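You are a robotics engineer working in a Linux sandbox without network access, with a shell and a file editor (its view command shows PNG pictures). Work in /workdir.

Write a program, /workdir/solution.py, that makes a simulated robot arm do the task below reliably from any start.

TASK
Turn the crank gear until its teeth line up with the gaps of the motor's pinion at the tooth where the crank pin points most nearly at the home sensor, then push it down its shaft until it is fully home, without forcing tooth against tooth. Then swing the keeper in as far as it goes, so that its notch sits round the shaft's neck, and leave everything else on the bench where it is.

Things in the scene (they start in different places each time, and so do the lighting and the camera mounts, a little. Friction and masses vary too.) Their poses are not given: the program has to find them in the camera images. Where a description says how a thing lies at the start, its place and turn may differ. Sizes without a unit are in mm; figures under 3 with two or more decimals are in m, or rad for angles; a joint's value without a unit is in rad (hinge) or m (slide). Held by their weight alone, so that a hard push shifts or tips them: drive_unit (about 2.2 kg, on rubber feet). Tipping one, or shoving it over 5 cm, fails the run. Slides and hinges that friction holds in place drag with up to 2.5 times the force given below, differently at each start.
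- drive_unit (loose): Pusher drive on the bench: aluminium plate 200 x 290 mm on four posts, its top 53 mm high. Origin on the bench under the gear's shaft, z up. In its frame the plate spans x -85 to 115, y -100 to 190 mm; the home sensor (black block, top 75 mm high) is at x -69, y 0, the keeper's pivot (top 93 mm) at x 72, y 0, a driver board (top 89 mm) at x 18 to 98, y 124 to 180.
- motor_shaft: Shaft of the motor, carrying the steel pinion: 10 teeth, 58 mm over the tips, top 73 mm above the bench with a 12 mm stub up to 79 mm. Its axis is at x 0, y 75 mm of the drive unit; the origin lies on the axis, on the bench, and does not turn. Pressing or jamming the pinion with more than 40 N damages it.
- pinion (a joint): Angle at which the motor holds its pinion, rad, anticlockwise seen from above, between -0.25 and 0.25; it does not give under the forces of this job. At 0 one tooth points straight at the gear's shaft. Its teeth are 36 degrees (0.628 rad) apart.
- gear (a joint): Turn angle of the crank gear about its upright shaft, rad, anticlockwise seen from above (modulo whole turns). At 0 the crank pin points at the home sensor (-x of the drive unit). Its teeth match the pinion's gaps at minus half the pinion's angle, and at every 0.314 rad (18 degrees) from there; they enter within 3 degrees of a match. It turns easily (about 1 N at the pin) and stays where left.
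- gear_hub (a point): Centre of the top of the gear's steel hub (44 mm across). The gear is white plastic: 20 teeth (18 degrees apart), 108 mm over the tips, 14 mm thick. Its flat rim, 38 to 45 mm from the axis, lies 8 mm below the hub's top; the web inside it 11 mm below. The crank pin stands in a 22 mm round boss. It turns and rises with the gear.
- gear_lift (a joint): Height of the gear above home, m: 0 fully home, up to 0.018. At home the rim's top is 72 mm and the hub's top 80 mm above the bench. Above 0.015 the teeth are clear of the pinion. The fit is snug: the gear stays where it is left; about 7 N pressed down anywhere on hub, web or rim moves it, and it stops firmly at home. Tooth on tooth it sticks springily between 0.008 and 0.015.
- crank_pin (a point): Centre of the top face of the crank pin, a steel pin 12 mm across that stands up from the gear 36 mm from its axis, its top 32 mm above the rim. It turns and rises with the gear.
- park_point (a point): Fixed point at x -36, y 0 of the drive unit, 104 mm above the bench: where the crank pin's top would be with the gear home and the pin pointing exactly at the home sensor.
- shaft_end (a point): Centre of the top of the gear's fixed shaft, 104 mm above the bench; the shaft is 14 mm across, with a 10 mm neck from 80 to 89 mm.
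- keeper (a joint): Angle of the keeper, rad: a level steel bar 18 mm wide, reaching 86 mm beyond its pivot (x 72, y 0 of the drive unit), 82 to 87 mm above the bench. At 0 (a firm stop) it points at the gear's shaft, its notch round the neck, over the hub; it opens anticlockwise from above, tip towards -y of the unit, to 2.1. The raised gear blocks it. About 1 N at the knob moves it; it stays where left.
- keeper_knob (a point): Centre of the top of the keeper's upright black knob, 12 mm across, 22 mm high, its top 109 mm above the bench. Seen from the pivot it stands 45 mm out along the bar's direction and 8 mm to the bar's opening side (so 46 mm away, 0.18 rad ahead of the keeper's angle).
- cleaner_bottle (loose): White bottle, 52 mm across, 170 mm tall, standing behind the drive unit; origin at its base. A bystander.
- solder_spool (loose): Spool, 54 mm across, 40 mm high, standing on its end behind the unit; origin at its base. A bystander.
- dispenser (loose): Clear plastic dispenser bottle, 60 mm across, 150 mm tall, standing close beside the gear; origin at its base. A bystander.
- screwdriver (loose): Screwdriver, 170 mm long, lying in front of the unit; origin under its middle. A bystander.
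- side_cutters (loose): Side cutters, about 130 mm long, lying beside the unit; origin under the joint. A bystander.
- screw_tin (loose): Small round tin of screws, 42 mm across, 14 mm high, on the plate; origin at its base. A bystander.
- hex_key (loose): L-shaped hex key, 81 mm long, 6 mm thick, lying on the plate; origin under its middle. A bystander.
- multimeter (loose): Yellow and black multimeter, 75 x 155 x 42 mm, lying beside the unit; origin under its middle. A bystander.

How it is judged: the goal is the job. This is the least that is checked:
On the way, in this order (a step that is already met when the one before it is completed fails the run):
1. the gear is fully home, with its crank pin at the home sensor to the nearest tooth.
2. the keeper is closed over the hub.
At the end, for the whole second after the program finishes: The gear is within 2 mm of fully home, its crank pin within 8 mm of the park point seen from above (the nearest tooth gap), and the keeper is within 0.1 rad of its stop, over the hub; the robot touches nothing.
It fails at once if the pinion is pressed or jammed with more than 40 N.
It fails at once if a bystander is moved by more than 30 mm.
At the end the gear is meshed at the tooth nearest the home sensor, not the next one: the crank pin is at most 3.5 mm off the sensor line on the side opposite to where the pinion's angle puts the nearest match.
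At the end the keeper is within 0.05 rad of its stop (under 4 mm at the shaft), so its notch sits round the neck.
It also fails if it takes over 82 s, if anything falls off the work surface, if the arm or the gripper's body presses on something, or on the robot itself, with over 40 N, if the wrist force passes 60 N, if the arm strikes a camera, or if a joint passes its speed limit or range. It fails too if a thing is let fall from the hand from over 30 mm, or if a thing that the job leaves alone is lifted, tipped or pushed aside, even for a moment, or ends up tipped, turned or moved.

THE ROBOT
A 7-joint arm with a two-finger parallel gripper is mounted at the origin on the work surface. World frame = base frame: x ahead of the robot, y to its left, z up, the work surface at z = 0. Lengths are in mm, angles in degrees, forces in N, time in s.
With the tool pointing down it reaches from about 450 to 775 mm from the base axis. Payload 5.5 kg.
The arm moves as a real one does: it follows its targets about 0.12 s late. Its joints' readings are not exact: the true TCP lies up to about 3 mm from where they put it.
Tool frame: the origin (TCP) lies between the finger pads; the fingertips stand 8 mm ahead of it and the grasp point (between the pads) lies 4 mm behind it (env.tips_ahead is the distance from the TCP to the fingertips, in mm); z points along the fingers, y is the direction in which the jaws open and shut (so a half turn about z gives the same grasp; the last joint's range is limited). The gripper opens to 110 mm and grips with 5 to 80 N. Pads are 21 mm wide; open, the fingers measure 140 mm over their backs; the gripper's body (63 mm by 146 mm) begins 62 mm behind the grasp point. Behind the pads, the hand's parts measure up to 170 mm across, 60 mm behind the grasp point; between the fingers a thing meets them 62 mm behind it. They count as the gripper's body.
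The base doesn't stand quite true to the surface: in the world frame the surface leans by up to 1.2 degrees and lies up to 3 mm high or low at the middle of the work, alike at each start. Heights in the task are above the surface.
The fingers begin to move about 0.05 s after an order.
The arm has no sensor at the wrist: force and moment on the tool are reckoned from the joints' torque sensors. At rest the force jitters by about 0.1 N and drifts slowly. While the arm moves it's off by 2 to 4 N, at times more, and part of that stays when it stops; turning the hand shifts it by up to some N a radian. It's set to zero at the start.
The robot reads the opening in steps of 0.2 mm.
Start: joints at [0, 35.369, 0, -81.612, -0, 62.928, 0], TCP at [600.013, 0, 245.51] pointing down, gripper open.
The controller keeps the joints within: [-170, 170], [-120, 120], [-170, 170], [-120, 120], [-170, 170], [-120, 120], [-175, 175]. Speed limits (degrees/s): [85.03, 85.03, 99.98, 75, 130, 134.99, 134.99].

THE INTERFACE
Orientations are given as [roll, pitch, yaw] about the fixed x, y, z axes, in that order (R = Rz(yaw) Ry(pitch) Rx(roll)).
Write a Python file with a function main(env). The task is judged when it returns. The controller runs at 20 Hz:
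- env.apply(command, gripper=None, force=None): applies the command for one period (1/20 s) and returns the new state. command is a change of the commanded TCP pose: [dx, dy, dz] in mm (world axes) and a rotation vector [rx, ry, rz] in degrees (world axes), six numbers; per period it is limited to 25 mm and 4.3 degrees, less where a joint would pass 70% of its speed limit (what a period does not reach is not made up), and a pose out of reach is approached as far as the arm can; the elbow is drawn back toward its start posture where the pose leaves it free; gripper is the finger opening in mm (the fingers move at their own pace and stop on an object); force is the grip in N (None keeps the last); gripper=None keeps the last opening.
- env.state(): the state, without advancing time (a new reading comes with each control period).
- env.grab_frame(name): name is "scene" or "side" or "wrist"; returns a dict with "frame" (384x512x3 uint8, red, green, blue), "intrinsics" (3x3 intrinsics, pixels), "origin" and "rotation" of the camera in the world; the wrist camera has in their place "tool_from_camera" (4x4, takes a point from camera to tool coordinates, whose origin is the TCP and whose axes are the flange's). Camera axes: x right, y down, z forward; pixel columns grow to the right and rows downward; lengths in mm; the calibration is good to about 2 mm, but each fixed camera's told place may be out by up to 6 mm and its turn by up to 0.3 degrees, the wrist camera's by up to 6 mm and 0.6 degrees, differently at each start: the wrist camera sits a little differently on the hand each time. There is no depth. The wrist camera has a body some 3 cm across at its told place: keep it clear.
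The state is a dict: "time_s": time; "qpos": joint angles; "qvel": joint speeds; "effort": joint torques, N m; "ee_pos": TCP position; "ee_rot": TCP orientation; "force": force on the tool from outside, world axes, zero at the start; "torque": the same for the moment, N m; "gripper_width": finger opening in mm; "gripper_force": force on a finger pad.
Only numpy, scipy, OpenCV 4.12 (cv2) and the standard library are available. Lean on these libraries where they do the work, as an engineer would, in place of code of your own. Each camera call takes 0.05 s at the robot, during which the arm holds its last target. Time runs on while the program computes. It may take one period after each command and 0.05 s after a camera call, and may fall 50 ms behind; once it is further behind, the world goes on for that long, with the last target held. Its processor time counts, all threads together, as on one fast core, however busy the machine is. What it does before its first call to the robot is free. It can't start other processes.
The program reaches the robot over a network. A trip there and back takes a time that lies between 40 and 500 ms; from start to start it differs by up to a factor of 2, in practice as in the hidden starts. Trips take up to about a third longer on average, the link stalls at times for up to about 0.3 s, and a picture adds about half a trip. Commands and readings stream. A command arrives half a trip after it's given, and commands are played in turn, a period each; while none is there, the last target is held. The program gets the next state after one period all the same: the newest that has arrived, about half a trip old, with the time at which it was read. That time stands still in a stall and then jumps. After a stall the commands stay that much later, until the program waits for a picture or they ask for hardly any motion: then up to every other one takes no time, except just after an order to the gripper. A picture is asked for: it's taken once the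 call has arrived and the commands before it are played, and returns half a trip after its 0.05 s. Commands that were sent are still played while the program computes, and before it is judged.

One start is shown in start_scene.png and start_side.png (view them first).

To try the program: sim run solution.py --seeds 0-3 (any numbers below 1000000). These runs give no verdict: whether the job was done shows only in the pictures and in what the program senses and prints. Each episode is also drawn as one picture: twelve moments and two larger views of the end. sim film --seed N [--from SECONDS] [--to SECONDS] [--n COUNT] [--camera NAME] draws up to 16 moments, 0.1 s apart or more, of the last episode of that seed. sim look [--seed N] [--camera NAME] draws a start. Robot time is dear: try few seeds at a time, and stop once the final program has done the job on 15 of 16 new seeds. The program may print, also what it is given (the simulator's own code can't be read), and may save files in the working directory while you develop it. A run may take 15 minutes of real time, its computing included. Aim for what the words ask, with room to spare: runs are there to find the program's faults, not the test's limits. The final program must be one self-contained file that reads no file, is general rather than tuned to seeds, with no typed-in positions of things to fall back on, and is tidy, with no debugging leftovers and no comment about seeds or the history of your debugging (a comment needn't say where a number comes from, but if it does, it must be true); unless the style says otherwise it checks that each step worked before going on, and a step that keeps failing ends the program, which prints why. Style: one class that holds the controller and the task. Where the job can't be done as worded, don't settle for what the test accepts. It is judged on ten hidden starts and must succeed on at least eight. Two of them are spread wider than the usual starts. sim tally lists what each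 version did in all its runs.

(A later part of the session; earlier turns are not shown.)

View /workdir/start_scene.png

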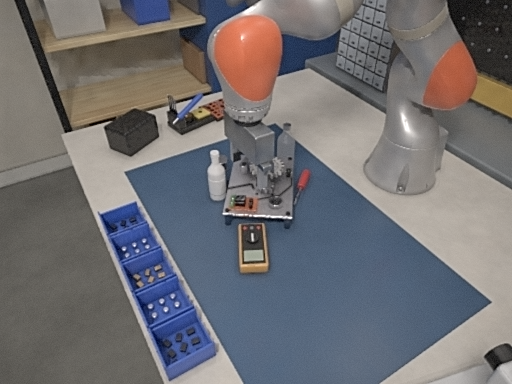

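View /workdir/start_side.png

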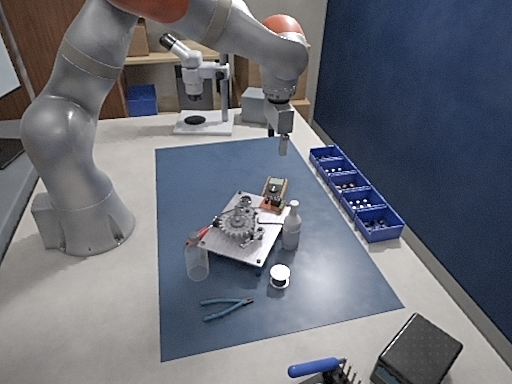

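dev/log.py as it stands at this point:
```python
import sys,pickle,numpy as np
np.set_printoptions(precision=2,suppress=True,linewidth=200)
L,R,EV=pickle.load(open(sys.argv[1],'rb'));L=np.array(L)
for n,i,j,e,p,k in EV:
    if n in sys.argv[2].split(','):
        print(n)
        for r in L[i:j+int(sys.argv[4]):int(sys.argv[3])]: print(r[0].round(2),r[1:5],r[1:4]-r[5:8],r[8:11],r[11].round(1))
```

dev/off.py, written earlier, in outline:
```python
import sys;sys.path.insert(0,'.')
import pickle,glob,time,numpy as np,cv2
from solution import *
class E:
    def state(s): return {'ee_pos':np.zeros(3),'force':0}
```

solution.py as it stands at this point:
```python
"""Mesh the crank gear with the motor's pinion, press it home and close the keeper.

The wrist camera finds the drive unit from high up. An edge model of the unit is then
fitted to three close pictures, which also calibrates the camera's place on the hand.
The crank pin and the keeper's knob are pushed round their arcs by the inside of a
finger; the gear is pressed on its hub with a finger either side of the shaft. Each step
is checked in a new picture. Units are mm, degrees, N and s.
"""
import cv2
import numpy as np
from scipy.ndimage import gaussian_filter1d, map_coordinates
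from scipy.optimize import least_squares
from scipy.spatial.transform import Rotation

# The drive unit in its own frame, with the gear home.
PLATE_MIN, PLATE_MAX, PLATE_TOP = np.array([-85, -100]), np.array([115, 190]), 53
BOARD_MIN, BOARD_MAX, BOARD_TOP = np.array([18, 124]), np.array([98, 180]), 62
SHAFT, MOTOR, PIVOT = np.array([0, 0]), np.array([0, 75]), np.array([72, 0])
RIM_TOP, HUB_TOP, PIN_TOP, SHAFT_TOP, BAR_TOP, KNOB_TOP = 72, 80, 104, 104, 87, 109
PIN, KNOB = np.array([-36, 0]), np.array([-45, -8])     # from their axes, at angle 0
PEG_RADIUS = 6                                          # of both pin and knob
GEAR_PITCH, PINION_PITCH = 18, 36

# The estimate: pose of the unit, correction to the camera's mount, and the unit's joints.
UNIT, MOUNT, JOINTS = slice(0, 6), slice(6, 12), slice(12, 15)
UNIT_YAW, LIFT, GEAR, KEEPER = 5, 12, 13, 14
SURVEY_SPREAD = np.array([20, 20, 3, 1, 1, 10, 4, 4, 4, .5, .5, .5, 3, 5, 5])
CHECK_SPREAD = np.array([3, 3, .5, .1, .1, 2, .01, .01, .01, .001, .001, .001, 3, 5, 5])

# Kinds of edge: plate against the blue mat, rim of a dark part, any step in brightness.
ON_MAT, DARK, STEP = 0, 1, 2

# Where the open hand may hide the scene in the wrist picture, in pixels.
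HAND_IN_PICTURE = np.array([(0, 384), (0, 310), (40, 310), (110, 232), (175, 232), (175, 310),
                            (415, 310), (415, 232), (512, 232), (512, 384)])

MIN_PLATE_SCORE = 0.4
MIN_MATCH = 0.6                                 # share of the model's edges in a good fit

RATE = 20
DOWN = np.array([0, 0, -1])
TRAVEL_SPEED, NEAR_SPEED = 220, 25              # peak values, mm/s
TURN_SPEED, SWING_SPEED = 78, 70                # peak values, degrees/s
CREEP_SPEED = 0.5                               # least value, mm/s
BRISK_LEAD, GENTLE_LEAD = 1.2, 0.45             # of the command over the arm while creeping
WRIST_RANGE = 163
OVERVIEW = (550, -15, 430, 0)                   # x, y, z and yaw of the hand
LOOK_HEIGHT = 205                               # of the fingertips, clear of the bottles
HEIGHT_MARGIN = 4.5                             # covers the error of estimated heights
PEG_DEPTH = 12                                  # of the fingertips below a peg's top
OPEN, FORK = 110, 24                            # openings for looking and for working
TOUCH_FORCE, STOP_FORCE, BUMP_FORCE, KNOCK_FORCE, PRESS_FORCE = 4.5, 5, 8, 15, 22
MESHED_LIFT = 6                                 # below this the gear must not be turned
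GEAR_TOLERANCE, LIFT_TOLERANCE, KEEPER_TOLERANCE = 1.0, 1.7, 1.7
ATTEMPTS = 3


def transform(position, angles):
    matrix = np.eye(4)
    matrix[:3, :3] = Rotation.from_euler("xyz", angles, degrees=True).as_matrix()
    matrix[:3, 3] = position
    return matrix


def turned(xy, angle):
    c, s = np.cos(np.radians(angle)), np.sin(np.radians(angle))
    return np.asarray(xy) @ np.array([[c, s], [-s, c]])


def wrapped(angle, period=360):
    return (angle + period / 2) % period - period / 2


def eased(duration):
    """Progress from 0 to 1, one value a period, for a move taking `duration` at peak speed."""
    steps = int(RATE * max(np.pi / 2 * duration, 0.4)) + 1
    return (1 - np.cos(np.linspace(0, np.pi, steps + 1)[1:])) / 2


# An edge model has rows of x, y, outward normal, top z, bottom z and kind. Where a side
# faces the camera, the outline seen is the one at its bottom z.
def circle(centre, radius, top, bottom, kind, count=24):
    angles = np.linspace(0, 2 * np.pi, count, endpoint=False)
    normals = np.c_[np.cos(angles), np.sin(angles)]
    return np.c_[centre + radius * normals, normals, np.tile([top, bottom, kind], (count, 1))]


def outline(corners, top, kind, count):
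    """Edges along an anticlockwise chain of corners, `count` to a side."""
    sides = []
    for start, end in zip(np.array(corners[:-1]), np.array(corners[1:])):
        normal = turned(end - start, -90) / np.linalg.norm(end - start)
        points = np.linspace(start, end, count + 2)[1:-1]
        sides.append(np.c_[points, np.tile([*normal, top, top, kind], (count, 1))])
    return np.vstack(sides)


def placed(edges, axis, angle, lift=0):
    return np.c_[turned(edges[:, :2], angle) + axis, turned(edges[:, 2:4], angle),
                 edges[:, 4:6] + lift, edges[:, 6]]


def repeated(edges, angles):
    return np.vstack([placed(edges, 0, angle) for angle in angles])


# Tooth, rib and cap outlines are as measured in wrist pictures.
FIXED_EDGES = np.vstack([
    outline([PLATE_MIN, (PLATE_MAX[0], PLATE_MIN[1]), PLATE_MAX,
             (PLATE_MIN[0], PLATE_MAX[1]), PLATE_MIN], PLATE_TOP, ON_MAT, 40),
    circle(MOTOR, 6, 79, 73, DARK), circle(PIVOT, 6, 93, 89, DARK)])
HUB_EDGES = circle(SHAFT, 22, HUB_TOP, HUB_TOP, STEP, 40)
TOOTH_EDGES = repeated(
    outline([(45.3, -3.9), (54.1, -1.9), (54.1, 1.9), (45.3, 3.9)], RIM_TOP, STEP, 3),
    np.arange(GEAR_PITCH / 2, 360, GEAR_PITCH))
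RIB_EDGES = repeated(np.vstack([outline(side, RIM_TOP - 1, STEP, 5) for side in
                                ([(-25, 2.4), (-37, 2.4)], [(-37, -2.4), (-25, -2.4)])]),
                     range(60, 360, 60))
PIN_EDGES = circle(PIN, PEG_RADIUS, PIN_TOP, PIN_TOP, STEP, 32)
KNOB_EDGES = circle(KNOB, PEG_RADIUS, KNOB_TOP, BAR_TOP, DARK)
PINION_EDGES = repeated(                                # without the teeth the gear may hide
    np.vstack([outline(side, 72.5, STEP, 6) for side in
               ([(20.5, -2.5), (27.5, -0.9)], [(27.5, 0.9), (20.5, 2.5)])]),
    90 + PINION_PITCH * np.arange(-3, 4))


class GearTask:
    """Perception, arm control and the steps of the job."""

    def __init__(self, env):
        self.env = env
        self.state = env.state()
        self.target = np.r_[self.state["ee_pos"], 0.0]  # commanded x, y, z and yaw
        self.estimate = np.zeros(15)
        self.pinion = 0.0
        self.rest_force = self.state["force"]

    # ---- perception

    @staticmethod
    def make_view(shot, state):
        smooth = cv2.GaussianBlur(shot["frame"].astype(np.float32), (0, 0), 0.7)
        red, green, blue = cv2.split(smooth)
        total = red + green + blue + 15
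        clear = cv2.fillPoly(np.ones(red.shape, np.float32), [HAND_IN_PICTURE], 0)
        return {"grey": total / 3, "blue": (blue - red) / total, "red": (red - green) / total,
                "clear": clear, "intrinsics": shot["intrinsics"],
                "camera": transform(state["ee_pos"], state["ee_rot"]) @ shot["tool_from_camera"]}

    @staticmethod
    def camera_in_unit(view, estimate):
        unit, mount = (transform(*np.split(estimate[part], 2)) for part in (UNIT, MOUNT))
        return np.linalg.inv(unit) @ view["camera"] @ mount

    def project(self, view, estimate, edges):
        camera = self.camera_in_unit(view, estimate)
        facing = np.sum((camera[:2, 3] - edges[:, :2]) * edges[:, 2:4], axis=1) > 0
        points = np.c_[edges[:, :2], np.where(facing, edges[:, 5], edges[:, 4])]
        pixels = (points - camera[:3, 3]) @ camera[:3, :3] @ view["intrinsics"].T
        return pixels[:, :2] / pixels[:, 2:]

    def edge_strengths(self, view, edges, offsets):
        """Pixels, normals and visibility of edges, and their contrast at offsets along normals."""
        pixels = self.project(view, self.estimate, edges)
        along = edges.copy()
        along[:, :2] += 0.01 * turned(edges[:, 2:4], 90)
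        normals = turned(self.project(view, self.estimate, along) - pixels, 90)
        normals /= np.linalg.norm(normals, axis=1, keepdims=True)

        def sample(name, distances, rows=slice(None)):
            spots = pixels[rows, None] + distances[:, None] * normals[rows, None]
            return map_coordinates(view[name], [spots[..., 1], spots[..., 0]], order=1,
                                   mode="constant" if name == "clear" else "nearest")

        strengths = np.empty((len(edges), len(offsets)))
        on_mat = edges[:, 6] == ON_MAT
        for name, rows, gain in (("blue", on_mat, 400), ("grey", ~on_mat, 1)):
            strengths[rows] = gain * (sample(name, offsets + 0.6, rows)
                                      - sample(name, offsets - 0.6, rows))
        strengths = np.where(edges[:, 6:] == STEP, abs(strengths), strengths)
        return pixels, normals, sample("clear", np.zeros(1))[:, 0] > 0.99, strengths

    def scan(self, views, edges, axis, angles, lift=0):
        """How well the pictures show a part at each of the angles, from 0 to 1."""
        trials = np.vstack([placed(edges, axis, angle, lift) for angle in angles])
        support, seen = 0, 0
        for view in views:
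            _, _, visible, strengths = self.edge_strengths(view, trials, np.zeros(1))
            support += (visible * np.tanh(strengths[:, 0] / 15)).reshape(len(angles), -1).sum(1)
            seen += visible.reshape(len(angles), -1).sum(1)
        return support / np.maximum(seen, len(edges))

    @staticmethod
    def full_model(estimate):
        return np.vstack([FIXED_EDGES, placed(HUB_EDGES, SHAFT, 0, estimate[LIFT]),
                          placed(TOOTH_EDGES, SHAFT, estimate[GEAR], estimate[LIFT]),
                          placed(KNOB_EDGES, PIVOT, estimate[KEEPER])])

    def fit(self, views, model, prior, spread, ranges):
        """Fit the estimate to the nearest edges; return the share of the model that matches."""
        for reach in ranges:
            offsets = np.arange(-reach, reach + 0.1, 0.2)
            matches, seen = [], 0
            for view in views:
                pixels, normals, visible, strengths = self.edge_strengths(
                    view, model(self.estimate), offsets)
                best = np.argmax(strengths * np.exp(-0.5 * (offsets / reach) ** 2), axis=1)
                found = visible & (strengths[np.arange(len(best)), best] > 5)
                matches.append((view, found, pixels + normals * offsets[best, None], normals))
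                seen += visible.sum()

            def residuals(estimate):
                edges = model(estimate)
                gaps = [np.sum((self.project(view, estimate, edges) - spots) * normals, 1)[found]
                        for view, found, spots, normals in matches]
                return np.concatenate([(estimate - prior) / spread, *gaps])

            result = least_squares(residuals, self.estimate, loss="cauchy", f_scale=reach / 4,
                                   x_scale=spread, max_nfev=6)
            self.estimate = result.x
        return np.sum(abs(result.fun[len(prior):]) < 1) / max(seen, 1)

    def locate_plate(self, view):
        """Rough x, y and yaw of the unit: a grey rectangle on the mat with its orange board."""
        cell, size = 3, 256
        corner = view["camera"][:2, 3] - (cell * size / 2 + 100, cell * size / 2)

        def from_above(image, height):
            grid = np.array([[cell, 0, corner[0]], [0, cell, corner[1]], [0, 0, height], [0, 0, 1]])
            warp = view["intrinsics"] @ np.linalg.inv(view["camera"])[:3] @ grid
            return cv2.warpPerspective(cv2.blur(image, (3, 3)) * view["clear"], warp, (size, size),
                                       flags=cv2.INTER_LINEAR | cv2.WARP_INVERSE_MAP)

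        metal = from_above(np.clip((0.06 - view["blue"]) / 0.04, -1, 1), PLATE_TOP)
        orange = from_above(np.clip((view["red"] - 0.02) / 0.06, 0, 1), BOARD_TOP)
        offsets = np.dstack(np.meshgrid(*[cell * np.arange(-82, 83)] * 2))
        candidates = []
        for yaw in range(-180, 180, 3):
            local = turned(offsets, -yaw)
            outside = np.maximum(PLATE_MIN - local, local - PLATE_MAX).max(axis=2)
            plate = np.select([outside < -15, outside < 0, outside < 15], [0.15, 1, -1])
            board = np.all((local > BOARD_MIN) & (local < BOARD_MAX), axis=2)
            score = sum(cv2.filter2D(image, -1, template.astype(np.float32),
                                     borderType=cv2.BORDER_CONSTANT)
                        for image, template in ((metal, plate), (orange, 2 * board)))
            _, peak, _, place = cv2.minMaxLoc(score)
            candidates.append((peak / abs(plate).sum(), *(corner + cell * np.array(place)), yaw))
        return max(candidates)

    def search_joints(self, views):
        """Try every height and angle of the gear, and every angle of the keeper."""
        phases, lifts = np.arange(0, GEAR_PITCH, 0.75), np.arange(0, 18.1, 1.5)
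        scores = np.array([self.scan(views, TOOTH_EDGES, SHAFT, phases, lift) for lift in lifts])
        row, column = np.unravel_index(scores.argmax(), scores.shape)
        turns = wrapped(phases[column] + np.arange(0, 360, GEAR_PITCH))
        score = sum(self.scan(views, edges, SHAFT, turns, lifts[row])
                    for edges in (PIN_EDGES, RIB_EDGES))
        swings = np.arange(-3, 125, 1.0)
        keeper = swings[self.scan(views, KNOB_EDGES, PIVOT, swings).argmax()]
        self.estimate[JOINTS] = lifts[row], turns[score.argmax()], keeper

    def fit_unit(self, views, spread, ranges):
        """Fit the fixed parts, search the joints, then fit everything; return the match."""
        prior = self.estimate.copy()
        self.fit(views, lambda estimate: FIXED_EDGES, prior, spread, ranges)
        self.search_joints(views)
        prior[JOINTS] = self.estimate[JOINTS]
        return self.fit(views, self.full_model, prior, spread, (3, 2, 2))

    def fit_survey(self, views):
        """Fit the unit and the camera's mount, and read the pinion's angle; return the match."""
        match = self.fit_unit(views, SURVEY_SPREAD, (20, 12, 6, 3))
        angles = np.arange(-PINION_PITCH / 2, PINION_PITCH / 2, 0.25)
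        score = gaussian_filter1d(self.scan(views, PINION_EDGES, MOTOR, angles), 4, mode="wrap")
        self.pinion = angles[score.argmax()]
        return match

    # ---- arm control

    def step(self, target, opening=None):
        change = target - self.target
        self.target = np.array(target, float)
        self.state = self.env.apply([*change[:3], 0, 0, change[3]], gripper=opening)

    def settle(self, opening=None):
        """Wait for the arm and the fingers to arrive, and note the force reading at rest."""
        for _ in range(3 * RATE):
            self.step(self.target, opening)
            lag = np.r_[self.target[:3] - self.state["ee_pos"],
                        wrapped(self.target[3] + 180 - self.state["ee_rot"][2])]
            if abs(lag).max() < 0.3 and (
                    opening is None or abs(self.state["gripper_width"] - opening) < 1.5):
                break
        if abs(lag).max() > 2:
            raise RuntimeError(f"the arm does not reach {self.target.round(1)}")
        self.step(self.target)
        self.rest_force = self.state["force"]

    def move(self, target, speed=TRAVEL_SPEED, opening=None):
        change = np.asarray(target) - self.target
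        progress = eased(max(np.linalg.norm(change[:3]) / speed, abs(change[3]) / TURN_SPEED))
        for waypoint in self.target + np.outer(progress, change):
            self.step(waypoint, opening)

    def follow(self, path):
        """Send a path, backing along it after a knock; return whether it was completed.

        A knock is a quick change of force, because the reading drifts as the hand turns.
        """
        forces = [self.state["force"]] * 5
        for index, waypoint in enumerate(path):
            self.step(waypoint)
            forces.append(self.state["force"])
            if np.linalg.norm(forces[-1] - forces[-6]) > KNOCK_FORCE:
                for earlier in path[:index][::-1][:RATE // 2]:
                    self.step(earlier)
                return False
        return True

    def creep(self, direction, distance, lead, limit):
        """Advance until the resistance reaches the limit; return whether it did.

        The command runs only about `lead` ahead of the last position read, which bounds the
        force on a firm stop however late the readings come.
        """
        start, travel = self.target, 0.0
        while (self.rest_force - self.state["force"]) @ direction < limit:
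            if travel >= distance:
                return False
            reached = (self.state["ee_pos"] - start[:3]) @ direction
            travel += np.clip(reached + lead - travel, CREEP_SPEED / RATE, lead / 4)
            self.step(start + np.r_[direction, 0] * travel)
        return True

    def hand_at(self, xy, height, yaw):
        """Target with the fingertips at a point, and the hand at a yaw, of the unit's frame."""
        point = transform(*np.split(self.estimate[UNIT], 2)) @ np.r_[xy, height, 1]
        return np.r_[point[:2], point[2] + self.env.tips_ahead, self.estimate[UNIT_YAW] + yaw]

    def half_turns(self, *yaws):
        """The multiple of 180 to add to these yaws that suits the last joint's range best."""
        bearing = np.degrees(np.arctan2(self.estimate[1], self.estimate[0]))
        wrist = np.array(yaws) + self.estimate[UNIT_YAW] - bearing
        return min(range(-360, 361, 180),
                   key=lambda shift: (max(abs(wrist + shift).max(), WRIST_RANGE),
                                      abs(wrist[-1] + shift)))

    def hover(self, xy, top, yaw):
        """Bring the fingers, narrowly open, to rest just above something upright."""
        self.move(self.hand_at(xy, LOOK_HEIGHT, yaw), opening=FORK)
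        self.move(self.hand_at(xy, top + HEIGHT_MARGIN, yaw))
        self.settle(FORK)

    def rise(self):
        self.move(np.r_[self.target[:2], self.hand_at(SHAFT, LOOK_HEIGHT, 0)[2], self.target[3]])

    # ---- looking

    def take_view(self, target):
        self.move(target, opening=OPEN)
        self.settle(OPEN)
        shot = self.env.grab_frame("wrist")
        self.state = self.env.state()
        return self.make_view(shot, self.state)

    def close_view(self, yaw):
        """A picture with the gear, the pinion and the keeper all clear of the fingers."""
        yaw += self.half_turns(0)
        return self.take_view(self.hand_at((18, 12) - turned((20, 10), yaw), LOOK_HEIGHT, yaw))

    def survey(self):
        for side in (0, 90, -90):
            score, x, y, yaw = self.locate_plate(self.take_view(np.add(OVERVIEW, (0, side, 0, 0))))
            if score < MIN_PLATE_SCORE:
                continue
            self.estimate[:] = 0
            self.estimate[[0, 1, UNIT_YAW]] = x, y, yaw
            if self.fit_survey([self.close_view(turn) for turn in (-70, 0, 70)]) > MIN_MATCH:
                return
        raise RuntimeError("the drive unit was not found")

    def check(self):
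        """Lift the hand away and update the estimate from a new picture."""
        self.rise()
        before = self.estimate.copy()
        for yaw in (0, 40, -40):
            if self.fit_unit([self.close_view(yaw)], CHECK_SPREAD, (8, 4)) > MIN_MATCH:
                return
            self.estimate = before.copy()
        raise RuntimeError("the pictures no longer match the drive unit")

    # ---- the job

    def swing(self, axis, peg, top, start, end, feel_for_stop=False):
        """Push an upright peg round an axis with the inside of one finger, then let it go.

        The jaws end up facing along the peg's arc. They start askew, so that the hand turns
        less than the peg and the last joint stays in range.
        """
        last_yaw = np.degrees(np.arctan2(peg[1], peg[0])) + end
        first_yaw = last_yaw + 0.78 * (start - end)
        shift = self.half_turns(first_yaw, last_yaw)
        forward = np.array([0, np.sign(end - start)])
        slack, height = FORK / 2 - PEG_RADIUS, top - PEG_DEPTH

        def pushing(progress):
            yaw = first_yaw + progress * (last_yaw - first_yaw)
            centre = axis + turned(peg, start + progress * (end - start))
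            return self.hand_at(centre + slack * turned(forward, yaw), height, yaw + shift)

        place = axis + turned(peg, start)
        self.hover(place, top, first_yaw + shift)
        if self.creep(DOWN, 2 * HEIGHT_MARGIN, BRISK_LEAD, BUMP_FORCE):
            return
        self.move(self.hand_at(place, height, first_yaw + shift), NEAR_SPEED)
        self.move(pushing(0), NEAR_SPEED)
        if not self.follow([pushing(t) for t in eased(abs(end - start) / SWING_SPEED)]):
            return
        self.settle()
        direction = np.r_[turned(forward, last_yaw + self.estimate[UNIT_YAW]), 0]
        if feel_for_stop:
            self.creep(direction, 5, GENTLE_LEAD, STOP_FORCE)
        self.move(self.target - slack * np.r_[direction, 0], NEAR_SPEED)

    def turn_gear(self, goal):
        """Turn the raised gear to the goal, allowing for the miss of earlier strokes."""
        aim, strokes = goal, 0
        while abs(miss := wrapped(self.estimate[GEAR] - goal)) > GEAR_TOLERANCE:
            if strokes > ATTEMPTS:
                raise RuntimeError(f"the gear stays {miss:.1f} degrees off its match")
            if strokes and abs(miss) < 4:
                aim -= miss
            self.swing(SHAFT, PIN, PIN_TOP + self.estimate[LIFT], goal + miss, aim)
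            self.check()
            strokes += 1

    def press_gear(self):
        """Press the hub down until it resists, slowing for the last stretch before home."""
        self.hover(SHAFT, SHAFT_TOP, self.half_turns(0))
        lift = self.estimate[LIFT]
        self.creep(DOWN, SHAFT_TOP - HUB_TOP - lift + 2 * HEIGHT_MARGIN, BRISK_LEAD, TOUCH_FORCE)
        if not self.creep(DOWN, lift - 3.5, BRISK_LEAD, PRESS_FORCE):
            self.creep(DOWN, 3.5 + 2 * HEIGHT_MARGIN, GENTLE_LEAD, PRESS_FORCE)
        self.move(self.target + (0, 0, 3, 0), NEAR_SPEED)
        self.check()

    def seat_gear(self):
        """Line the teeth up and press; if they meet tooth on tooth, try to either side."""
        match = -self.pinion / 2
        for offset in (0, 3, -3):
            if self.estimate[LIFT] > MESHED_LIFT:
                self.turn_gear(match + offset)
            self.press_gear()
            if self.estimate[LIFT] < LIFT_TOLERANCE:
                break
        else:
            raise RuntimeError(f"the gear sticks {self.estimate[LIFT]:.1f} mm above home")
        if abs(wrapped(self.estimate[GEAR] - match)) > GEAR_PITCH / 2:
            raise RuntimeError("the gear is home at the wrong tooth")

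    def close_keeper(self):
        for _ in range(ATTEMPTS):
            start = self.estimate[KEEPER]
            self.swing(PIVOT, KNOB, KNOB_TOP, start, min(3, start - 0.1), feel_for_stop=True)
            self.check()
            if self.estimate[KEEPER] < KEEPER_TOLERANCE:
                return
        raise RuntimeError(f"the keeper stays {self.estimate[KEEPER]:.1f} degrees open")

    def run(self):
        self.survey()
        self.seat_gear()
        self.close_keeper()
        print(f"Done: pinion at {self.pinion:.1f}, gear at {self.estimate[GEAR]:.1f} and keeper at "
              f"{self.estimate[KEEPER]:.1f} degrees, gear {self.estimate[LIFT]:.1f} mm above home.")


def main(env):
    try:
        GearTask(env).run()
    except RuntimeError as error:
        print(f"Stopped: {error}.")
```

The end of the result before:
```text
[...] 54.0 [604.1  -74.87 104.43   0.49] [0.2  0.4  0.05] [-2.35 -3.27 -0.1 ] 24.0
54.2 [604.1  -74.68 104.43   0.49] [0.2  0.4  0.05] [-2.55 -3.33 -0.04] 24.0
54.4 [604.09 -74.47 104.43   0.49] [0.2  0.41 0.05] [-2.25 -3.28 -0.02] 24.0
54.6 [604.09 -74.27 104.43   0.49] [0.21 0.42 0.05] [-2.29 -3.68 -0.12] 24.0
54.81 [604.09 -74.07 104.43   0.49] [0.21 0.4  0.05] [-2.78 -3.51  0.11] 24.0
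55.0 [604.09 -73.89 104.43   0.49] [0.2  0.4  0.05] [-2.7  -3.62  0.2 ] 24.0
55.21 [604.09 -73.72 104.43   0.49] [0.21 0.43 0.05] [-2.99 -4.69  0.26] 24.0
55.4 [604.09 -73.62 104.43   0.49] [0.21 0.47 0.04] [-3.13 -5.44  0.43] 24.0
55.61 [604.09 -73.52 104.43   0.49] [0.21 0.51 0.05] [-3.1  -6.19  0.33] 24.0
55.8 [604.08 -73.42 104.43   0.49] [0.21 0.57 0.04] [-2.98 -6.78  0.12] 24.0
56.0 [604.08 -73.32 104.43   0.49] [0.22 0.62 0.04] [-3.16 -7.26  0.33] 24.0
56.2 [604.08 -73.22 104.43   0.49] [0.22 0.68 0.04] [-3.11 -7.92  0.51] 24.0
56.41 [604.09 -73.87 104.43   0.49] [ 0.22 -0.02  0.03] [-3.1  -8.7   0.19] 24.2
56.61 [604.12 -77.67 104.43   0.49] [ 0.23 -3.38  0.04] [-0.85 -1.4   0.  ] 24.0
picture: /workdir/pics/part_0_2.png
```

```bash
cd /workdir; python3 - <<'E'
s=open('solution.py').read()
s=s.replace("slack, height = FORK / 2 - PEG_RADIUS, top - PEG_DEPTH","slack, height = FORK / 2 - PEG_RADIUS + GIVE, top - PEG_DEPTH")
s=s.replace("OPEN, FORK = 110","GIVE = 0.6                                      # of arm and finger while pushing a peg\nOPEN, FORK = 110")
s=s.replace("self.creep(direction, 5, GENTLE_LEAD","self.creep(direction, 6, GENTLE_LEAD")
s=s.replace("lift - 3.5","lift - 2.5").replace("3.5 + 2 * HEIGHT_MARGIN","2.5 + 2 * HEIGHT_MARGIN").replace("1.2, 0.45 ","1.2, 0.5  ")
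s=s.replace("= 1.0, 1.7, 1.7","= 1.2, 1.7, 1.7")
open('solution.py','w').write(s)
E
cat solution.py dev/tail.py > dev/jam.py; cat >> dev/jam.py <<'E'
_o=Dev.fit_survey
def _f(s,v):
    r=_o(s,v);s.pinion+=10;return r
Dev.fit_survey=_f
E
sim run dev/jam.py --seeds 3; ls -t data | head -1
```

```text
seed 3: ran (51.18 s, 1.88 s of it while the program computed)
  peaks (forces smoothed over 0.04 s; joint_speed as a share of its limit): {'wrist_N': 26.1, 'joint_speed': 0.54}
  printed:
      1.9 locate_plate [  0.91 526.39  -0.43   9.  ]  
      9.1 fit_unit 0.85 [527.2   0.1   0.4   9.1  16.9  59.4  68.2] 
      9.1 fit_survey 0.85 [527.2   0.1   0.4   0.1   0.6   9.1  -1.5   0.5   1.1   0.3   0.3   0.1  16.9  59.4  68.2] -2.25
     12.9 creep 0.0  (array([515.3, -33.4, 125.7]), array([-1.1,  0.7, -1. ]))
     16.0 swing None  
     17.7 fit_unit 0.83 [527.   -0.1   0.3   9.2  16.7  -5.2  68.2] 
     21.2 creep 0.0  (array([492.5,  -2.4, 125.7]), array([-0. ,  0.5,  0.6]))
     23.3 swing None  
     25.0 fit_unit 0.81 [527.   -0.    0.4   9.1  16.8  -3.1  68.2] 
     29.5 creep 1.0  (array([528.2,   0.2, 104.4]), array([-1.2, -0.5,  6.5]))
     33.2 creep 0.0  (array([528.1,   0.1,  90.1]), array([-4.9, -1.3, 10.9]))
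     35.3 creep 1.0  (array([528.1,   0.1,  87.2]), array([-8.1, -1.5, 22.5]))
     37.5 fit_unit 0.83 [527.   -0.1   0.3   9.1  -0.1  -1.8  68.6] 
     42.1 creep 0.0  (array([597.6, -34.1, 113. ]), array([ 0.6, -0.4, -0.7]))
     47.4 creep 1.0  (array([553.4,   2.3, 105. ]), array([ 1.5, -5.1, -0.8]))
     47.8 swing None  
     49.7 fit_unit 0.85 [527.   -0.1   0.3   9.1  -0.1  -1.8  -0.1] 
    Done: pinion at 7.8, gear at -1.8 and keeper at -0.1 degrees, gear -0.1 mm above home.
seed 3 drawn, picture: /workdir/pics/film_20_3.png
1 run
r_527_0.pkl
```

```bash
cd /workdir; sed -i 's/s.pinion+=10/s.pinion+=15/' dev/jam.py; sim run dev/jam.py --seeds 3; python3 dev/log.py data/$(ls -t data | head -1) creep 4 4 | awk '$0~/creep/{n++} n>=2 && n<=6' | cut -c1-110 | head -120
```

```text
seed 3: ran (80.08 s, 2.3 s of it while the program computed)
  peaks (forces smoothed over 0.04 s; joint_speed as a share of its limit): {'wrist_N': 26.35, 'joint_speed': 0.54}
  printed:
      1.9 locate_plate [  0.91 526.39  -0.43   9.  ]  
      9.1 fit_unit 0.85 [527.2   0.1   0.4   9.1  16.9  59.4  68.2] 
      9.1 fit_survey 0.85 [527.2   0.1   0.4   0.1   0.6   9.1  -1.5   0.5   1.1   0.3   0.3   0.1  16.9  59.4  68.2] -2.25
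     12.9 creep 0.0  (array([515.3, -33.4, 125.7]), array([-0.3,  0.4, -1.7]))
     16.1 swing None  
     17.8 fit_unit 0.84 [527.   -0.1   0.3   9.2  16.8  -7.6  68.4] 
     21.3 creep 0.0  (array([492.3,  -0.9, 125.8]), array([ 0.3,  0.7, -0.1]))
     23.4 swing None  
     25.1 fit_unit 0.84 [527.1  -0.    0.3   9.1  16.9  -5.5  68.4] 
     29.6 creep 1.0  (array([528.2,   0.1, 104.4]), array([-1.2,  0.1,  8.6]))
     30.6 creep 1.0  (array([528.3,  -0. , 100.9]), array([-4.7, -2.7, 22.5]))
     32.8 fit_unit 0.85 [527.1  -0.1   0.3   9.1  13.   -5.5  68.8] 
     36.3 creep 0.0  (array([492.4,  -2.1, 121.9]), array([-1.4, -0.7,  0. ]))
     38.3 swing None  
     40.1 fit_unit 0.85 [527.   -0.    0.3   9.1  13.   -5.4  68.4] 
     43.7 creep 0.0  (array([492.4,  -2.2, 122. ]), array([-0.2, -1. ,  0.1]))
     45.8 swing None  
     47.5 fit_unit 0.83 [527.   -0.    0.3   9.2  13.   -2.   68.4] 
     51.1 creep 0.0  (array([492.6,  -4.3, 121.9]), array([-0.2, -0.2,  0.5]))
     53.1 swing None  
     54.9 fit_unit 0.84 [527.   -0.    0.3   9.1  13.1  -3.2  68.4] 
     60.3 creep 1.0  (array([528.2,   0.2, 100.5]), array([-2.4,  1.2,  7.8]))
     63.1 creep 0.0  (array([528.1,   0.1,  89.8]), array([-6.8, -0.2, 12. ]))
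     64.8 creep 1.0  (array([528.1,   0.1,  87.3]), array([-9.1, -0.6, 22.8]))
     67.0 fit_unit 0.85 [527.1  -0.1   0.3   9.1  -0.2  -1.8  68.1] 
     71.5 creep 0.0  (array([597.2, -34.1, 112.9]), array([-0.8, -1. , -0.2]))
     76.4 creep 1.0  (array([553.4,   2.2, 105.1]), array([ 1.1, -5. ,  0.3]))
     76.8 swing None  
     78.6 fit_unit 0.84 [527.   -0.    0.3   9.1  -0.1  -1.8   0. ] 
    Done: pinion at 12.8, gear at -1.8 and keeper at 0.0 degrees, gear -0.1 mm above home.
seed 3 drawn, picture: /workdir/pics/film_21_3.png
1 run
creep
19.37 [492.33  -0.93 133.67   2.07] [ 0.02  0.01 -0.34] [-0.98 -1.17 -0.1 ] 24.0
19.57 [492.33  -0.93 132.69   2.07] [-0.01  0.   -1.01] [-0.79 -1.37 -0.19] 24.0
19.77 [492.33  -0.93 131.73   2.07] [ 0.    0.01 -1.01] [-0.23 -1.18  0.11] 24.0
19.96 [492.33  -0.93 130.9    2.07] [ 0.    0.01 -0.96] [-0.08 -0.12  0.42] 24.0
20.16 [492.33  -0.93 129.99   2.07] [ 0.01  0.01 -1.01] [-0.26 -0.36  0.15] 24.0
20.37 [492.33  -0.93 129.07   2.07] [ 0.    0.   -0.99] [-1.32 -0.21  0.06] 24.0
20.57 [492.33  -0.93 128.18   2.07] [ 0.    0.   -0.97] [-0.71 -0.32 -0.67] 24.0
20.77 [492.33  -0.93 127.28   2.07] [-0.   -0.   -0.97] [-1.28 -0.48 -0.72] 24.0
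20.97 [492.33  -0.93 126.37   2.07] [ 0.    0.01 -0.98] [-0.32 -0.23 -0.84] 24.0
21.17 [492.33  -0.93 125.47   2.07] [ 0.    0.   -0.97] [-0.73 -0.7  -0.65] 24.0
21.37 [492.32  -0.93 124.61   2.07] [ 0.01 -0.   -0.92] [-0.25 -0.8  -0.39] 24.0
creep
26.75 [528.21   0.11 116.52   9.09] [ 0.02  0.01 -0.33] [ 0.3  -0.37 -1.09] 24.0
26.95 [528.21   0.11 115.54   9.09] [-0.01  0.01 -1.01] [ 0.56 -0.46 -1.03] 24.0
27.15 [528.21   0.11 114.57   9.09] [ 0.    0.   -1.02] [ 0.51 -0.84 -1.05] 24.0
27.35 [528.21   0.11 113.71   9.09] [ 0.01 -0.   -0.96] [-0.13 -1.25 -1.24] 24.0
27.55 [528.21   0.11 112.82   9.09] [-0.    0.   -0.96] [-0.91 -0.76 -1.96] 24.0
27.75 [528.21   0.11 111.92   9.09] [ 0.    0.01 -0.98] [-0.66 -1.55 -2.16] 24.0
27.95 [528.21   0.11 111.     9.09] [ 0.01  0.   -0.98] [-0.75 -2.36 -1.45] 24.0
28.15 [528.21   0.11 110.1    9.09] [ 0.01  0.   -0.97] [-1.04 -1.72 -1.53] 24.0
28.35 [528.21   0.11 109.19   9.09] [ 0.01  0.   -0.97] [-0.21 -2.06 -1.41] 24.0
28.55 [528.21   0.11 108.29   9.09] [ 0.01  0.   -0.97] [-0.18 -1.3  -1.49] 24.0
28.75 [528.21   0.11 107.42   9.09] [ 0.    0.   -0.94] [ 0.31 -0.87 -1.61] 24.0
28.95 [528.21   0.11 106.49   9.09] [ 0.01  0.01 -0.97] [ 0.34 -0.81 -1.42] 24.0
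29.15 [528.21   0.11 105.59   9.09] [ 0.01  0.01 -0.97] [-0.05 -0.1  -1.49] 24.0
29.35 [528.21   0.11 104.67   9.09] [ 0.01 -0.   -0.98] [-0.49 -0.41 -1.34] 24.0
29.55 [528.21   0.11 103.77   9.09] [ 0.    0.01 -0.98] [ 0.49 -0.61 -1.01] 24.0
29.75 [528.21   0.11 103.02   9.09] [-0.02 -0.   -1.  ] [-1.37  0.15  8.27] 24.0
creep
29.7 [528.21   0.11 103.17   9.09] [-0.02 -0.01 -1.05] [-1.29  0.04  8.09] 24.0
29.9 [528.21   0.11 102.41   9.09] [-0.02 -0.01 -1.01] [-1.83  0.22  8.56] 24.0
30.1 [528.21   0.11 101.64   9.09] [-0.01  0.   -1.01] [-1.74 -0.17  8.98] 24.0
30.3 [528.21   0.11 100.92   9.09] [-0.04  0.02 -1.03] [-2.61 -0.97 13.01] 24.0
30.5 [528.21   0.11 100.29   9.09] [-0.09  0.07 -1.05] [-3.66 -2.37 17.52] 24.0
30.7 [528.21   0.11  99.96   9.09] [-0.14  0.16 -0.86] [-4.8  -3.32 22.73] 24.0
creep
34.33 [492.43  -2.14 129.89   4.08] [ 0.03  0.01 -0.35] [ 1.   -0.05 -0.78] 24.0
34.53 [492.43  -2.14 128.91   4.08] [-0.   -0.   -1.01] [ 1.31  0.34 -0.86] 24.0
34.73 [492.43  -2.14 127.94   4.08] [ 0.01  0.01 -1.01] [ 1.11 -0.29 -1.11] 24.0
34.93 [492.43  -2.14 127.06   4.08] [ 0.02  0.   -0.97] [ 1.16 -0.41 -1.28] 24.0
35.13 [492.43  -2.14 126.18   4.08] [ 0.    0.   -0.96] [ 0.67 -0.59 -1.17] 24.0
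35.33 [492.43  -2.14 125.26   4.08] [ 0.01  0.01 -1.02] [-0.06 -0.9  -0.95] 24.0
35.53 [492.43  -2.14 124.36   4.08] [ 0.01  0.   -0.99] [-0.35 -0.47 -0.51] 24.0
35.73 [492.43  -2.14 123.49   4.08] [ 0.01 -0.   -0.94] [ 0.79 -1.    0.  ] 24.0
35.93 [492.43  -2.14 122.6    4.08] [ 0.01  0.   -0.94] [ 0.57 -0.98 -0.31] 24.0
36.13 [492.43  -2.14 121.66   4.08] [ 0.01  0.   -0.98] [ 0.21 -1.13 -0.74] 24.0
36.33 [492.43  -2.14 120.8    4.08] [ 0.01  0.01 -0.96] [-0.5  -0.51 -0.88] 24.0
creep
41.71 [492.41  -2.17 129.91   4.59] [ 0.03  0.02 -0.33] [-0.97 -0.24 -0.92] 24.0
41.91 [492.41  -2.17 128.93   4.59] [ 0.01  0.01 -1.  ] [-1.05 -0.37 -0.38] 24.0
42.11 [492.41  -2.17 127.96   4.59] [ 0.02 -0.   -1.01] [-0.82 -1.18 -1.25] 24.0
42.31 [492.41  -2.17 127.08   4.59] [ 0.02  0.01 -0.97] [-0.48 -0.91 -1.45] 24.0
42.5 [492.41  -2.17 126.19   4.59] [ 0.01  0.01 -1.01] [-0.58 -0.21 -1.8 ] 24.0
42.71 [492.41  -2.17 125.29   4.59] [ 0.01  0.   -0.98] [-0.55  0.03 -1.55] 24.0
42.9 [492.41  -2.17 124.42   4.59] [ 0.02  0.   -0.98] [-0.44 -0.44 -1.94] 24.0
43.1 [492.41  -2.17 123.51   4.59] [ 0.01  0.01 -1.01] [-0.31 -0.23 -2.23] 24.0
43.31 [492.41  -2.17 122.59   4.59] [ 0.01  0.   -0.99] [-0.91 -0.16 -0.32] 24.0
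43.5 [492.41  -2.17 121.71   4.59] [ 0.01  0.   -1.  ] [-0.38 -0.58 -0.74] 24.0
43.71 [492.41  -2.17 120.89   4.59] [ 0.01  0.01 -0.89] [-1.05 -0.76 -1.12] 24.0
```

```bash
cd /workdir; python3 - <<'E'
s=open('solution.py').read()
a=s.index("    def survey(self)");b=s.index("    def check(self)")
s=s[:a]+'''    def survey(self):
        """Find the unit from high up, again from over it if it lies far aside, then close to."""
        overview = np.array(OVERVIEW, float)
        for _ in range(ATTEMPTS):
            score, x, y, yaw = self.locate_plate(self.take_view(overview))
            aside = y + turned((PLATE_MIN + PLATE_MAX) / 2, yaw)[1] - overview[1]
            overview[1] += aside
            if score < MIN_PLATE_SCORE or abs(aside) > 180:
                continue
            self.estimate[:] = 0
            self.estimate[[0, 1, UNIT_YAW]] = x, y, yaw
            if self.fit_survey([self.close_view(turn) for turn in (-70, 0, 70)]) > MIN_MATCH:
                return
        raise RuntimeError("the drive unit was not found")

'''+s[b:]
s=s.replace("OVERVIEW = (550, -15, 430, 0) ","OVERVIEW = (550, 15, 430, 0)  ").replace("GIVE = 0.6","GIVE = 0.4")
open('solution.py','w').write(s)
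E
cat > dev/off2.py <<'E'
import sys;sys.path.insert(0,'dev')
from off import *
for fn in sorted(glob.glob('data/s_*')):
    raw,U=pickle.load(open(fn,'rb'));t=GearTask(E());V=[t.make_view(*r) for r in raw]
    m,x,y,a=t.locate_plate(V[0]);o=[]
    for d in [(0,0,0),(*turned((30,90),a),180),(8,8,3),(-8,6,-3),(0,-14,0),(14,0,0),(0,0,6),(25,25,0)]:
        t.estimate[:]=0;t.estimate[[0,1,5]]=np.add((x,y,a),d);sh=t.fit_survey(V[1:])
        if not o: e=t.estimate.copy()
        o.append(f"{sh:.2f}/{abs(t.estimate-e).max():.1f}")
    print(fn,*o)
for fn in sorted(glob.glob('data/r_*')):
    L,R,EV=pickle.load(open(fn,'rb'));t=GearTask(E());o=[]
    for n,i,j,e,p,k in EV:
        if n=='fit_unit':
            t.estimate=e;vs=[t.make_view(*r) for r in (R[1:4] if k==4 else R[k-1:k])];turns=e[GEAR]+np.arange(0,360,18)
            s=sum(t.scan(vs,ed,SHAFT,turns,e[LIFT]) for ed in (PIN_EDGES,RIB_EDGES));kk=t.scan(vs,KNOB_EDGES,PIVOT,np.arange(-3,125.))
            o.append(f"{s[0]-s[1:].max():.2f}|{kk.max()-kk[abs(np.arange(-3,125)-e[KEEPER])>10].max():.2f}")
    print(fn,*o)
E
OMP_NUM_THREADS=1 python3 dev/off2.py
```

```text
data/s_448_140.pkl 0.86/0.0 0.46/208.1 0.86/0.0 0.86/0.0 0.86/0.0 0.37/22.6 0.86/0.0 0.34/253.0
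data/s_456_113.pkl 0.81/0.0 0.39/180.0 0.81/0.0 0.81/0.1 0.67/2.9 0.81/0.0 0.81/0.1 0.31/184.9
data/s_472_24.pkl 0.83/0.0 0.42/180.2 0.83/0.0 0.83/0.1 0.83/0.0 0.83/0.0 0.83/0.0 0.27/291.5
data/s_502_-150.pkl 0.84/0.0 0.42/180.1 0.42/296.8 0.35/86.2 0.84/0.0 0.84/0.1 0.43/167.2 0.35/118.3
data/s_520_-105.pkl 0.84/0.0 0.42/179.9 0.84/0.0 0.84/0.0 0.51/14.0 0.84/0.0 0.84/0.0 0.31/55.8
data/s_606_201.pkl 0.83/0.0 0.57/209.6 0.83/0.1 0.84/0.0 0.35/150.2 0.37/85.8 0.84/0.1 0.39/43.1
data/r_482_32.pkl 0.40|0.35 0.55|0.38 0.52|0.39 0.34|0.32 0.24|0.24
data/r_527_0.pkl 0.41|0.35 0.71|0.31 0.66|0.29 0.61|0.25 0.62|0.30 0.62|0.30 0.66|0.31 0.52|0.32 0.42|0.24
data/r_545_29.pkl 0.43|0.28 0.48|0.37 0.46|0.29 0.48|0.18
data/r_578_-66.pkl 0.33|0.21 0.64|0.22 0.65|0.30 0.40|0.19 0.24|0.19
```

```bash
cd /workdir; python3 - <<'E'
s=open('solution.py').read()
s=s.replace("MIN_MATCH = 0.6 ","MIN_MATCH = 0.72")
s=s.replace('''FIXED_EDGES = np.vstack([
    outline([PLATE_MIN, (PLATE_MAX[0], PLATE_MIN[1]), PLATE_MAX,
             (PLATE_MIN[0], PLATE_MAX[1]), PLATE_MIN], PLATE_TOP, ON_MAT, 40),
    circle(MOTOR, 6, 79, 73, DARK), circle(PIVOT, 6, 93, 89, DARK)])
''','''PLATE_EDGES = outline([PLATE_MIN, (PLATE_MAX[0], PLATE_MIN[1]), PLATE_MAX,
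                       (PLATE_MIN[0], PLATE_MAX[1]), PLATE_MIN], PLATE_TOP, ON_MAT, 40)
FIXED_EDGES = np.vstack([PLATE_EDGES, circle(MOTOR, 6, 79, 73, DARK),
                         circle(PIVOT, 6, 93, 89, DARK)])
''')
s=s.replace('''        """Fit the fixed parts, search the joints, then fit everything; return the match."""
        prior = self.estimate.copy()
        self.fit(views, lambda estimate: FIXED_EDGES, prior, spread, ranges)
''','''        """Fit the plate, then the fixed parts, then the moving ones too; return the match."""
        prior = self.estimate.copy()
        self.fit(views, lambda estimate: PLATE_EDGES, prior, spread, ranges)
        self.fit(views, lambda estimate: FIXED_EDGES, prior, spread, (8, 4))
''')
s=s.replace("SURVEY_SPREAD, (20, 12, 6, 3))","SURVEY_SPREAD, (40, 24, 12))").replace("CHECK_SPREAD, (8, 4))","CHECK_SPREAD, (12,))")
open('solution.py','w').write(s)
E
OMP_NUM_THREADS=1 python3 dev/off2.py | head -6; cat solution.py dev/tail.py > dev/run.py; sim run dev/run.py --seeds 12-13
```

```text
data/s_448_140.pkl 0.86/0.0 0.46/208.3 0.86/0.0 0.86/0.0 0.86/0.0 0.86/0.0 0.86/0.0 0.86/0.0
data/s_456_113.pkl 0.81/0.0 0.39/180.1 0.81/0.0 0.81/0.0 0.81/0.0 0.81/0.0 0.82/0.0 0.81/0.0
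data/s_472_24.pkl 0.83/0.0 0.39/193.3 0.83/0.0 0.83/0.1 0.83/0.0 0.83/0.0 0.83/0.0 0.83/0.0
data/s_502_-150.pkl 0.84/0.0 0.43/180.1 0.84/0.0 0.84/0.0 0.84/0.0 0.84/0.0 0.84/0.0 0.84/0.0
data/s_520_-105.pkl 0.84/0.0 0.41/179.9 0.84/0.0 0.84/0.0 0.84/0.0 0.84/0.0 0.84/0.1 0.84/0.0
data/s_606_201.pkl 0.84/0.0 0.55/180.0 0.84/0.0 0.84/0.0 0.84/0.0 0.84/0.0 0.84/0.1 0.84/0.1
seed 12: ran (46.97 s, 1.86 s of it while the program computed)
  peaks (forces smoothed over 0.04 s; joint_speed as a share of its limit): {'wrist_N': 25.6, 'joint_speed': 0.55}
  printed:
      1.9 locate_plate [  0.78 445.39 140.57  12.  ]  
      9.4 fit_unit 0.88 [442.6 139.7   0.3  11.7  17.3 135.3  66.1] 
      9.4 fit_survey 0.88 [442.6 139.7   0.3   0.4   0.4  11.7  -0.9   1.2   3.6   0.2   0.3   0.   17.3 135.3  66.1] -7.5
     13.6 creep 0.0  (array([473.8, 119.5, 125.8]), array([-0.7,  2.3, -1. ]))
     18.3 swing None  
     20.0 fit_unit 0.87 [442.6 139.5   0.3  11.7  17.4   2.8  66.3] 
     24.3 creep 1.0  (array([443.5, 139.1, 105.6]), array([-1.2,  2.1,  8.3]))
     28.0 creep 0.0  (array([443.3, 139.1,  90.5]), array([-3.4,  2.8,  9.4]))
     29.4 creep 1.0  (array([443.4, 139.1,  88.2]), array([-5.4,  2.2, 22.1]))
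     31.5 fit_unit 0.9 [442.6 139.6   0.3  11.7   0.1   2.8  66.3] 
     36.9 creep 0.0  (array([512.4, 108. , 113.1]), array([ 0.3,  0.2, -0.7]))
     43.0 creep 1.0  (array([468.5, 142.7, 105.1]), array([ 0.5, -5.4, -0.3]))
     43.5 swing None  
     45.5 fit_unit 0.85 [442.7 139.6   0.4  11.7   0.2   2.8  -0.9] 
    Done: pinion at -7.5, gear at 2.8 and keeper at -0.9 degrees, gear 0.2 mm above home.
seed 13: ran (42.1 s, 1.88 s of it while the program computed)
  peaks (forces smoothed over 0.04 s; joint_speed as a share of its limit): {'wrist_N': 23.7, 'joint_speed': 0.55}
  printed:
      1.8 locate_plate [  0.59 580.38 110.57   3.  ]  
      8.8 fit_unit 0.85 [577.6 118.5   0.3   3.4  17.1  54.4  60.6] 
      8.8 fit_survey 0.85 [577.6 118.5   0.3   0.    0.3   3.4  -3.4  -0.9   0.4  -0.2  -0.2  -0.   17.1  54.4  60.6] 12.75
     12.3 creep 0.0  (array([559.1,  88. , 125.8]), array([-1. ,  1.2, -0.4]))
     15.4 swing None  
     17.0 fit_unit 0.85 [577.5 118.4   0.4   3.5  16.9  -7.5  60.7] 
     21.0 creep 1.0  (array([578. , 118.6, 104.1]), array([-1.2, -1. ,  8.9]))
     24.9 creep 0.0  (array([577.9, 118.5,  89.6]), array([-4.1, -1.2,  7.8]))
     27.3 creep 1.0  (array([578. , 118.5,  86.7]), array([-7.2, -0.8, 22. ]))
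     29.5 fit_unit 0.86 [577.5 118.5   0.5   3.4  -0.2  -7.4  60.8] 
     33.5 creep 0.0  (array([637.5,  78.8, 113.4]), array([-0.9,  0.4,  0.4]))
     38.2 creep 1.0  (array([603.5, 118. , 105.3]), array([ 0.8, -5. , -1. ]))
     38.7 swing None  
     40.6 fit_unit 0.84 [577.5 118.5   0.4   3.4  -0.2  -7.5   0.1] 
    Done: pinion at 12.8, gear at -7.5 and keeper at 0.1 degrees, gear -0.2 mm above home.
seed 12 drawn, picture: /workdir/pics/film_23_12.png
seed 13 drawn, picture: /workdir/pics/film_23_13.png
2 run
```

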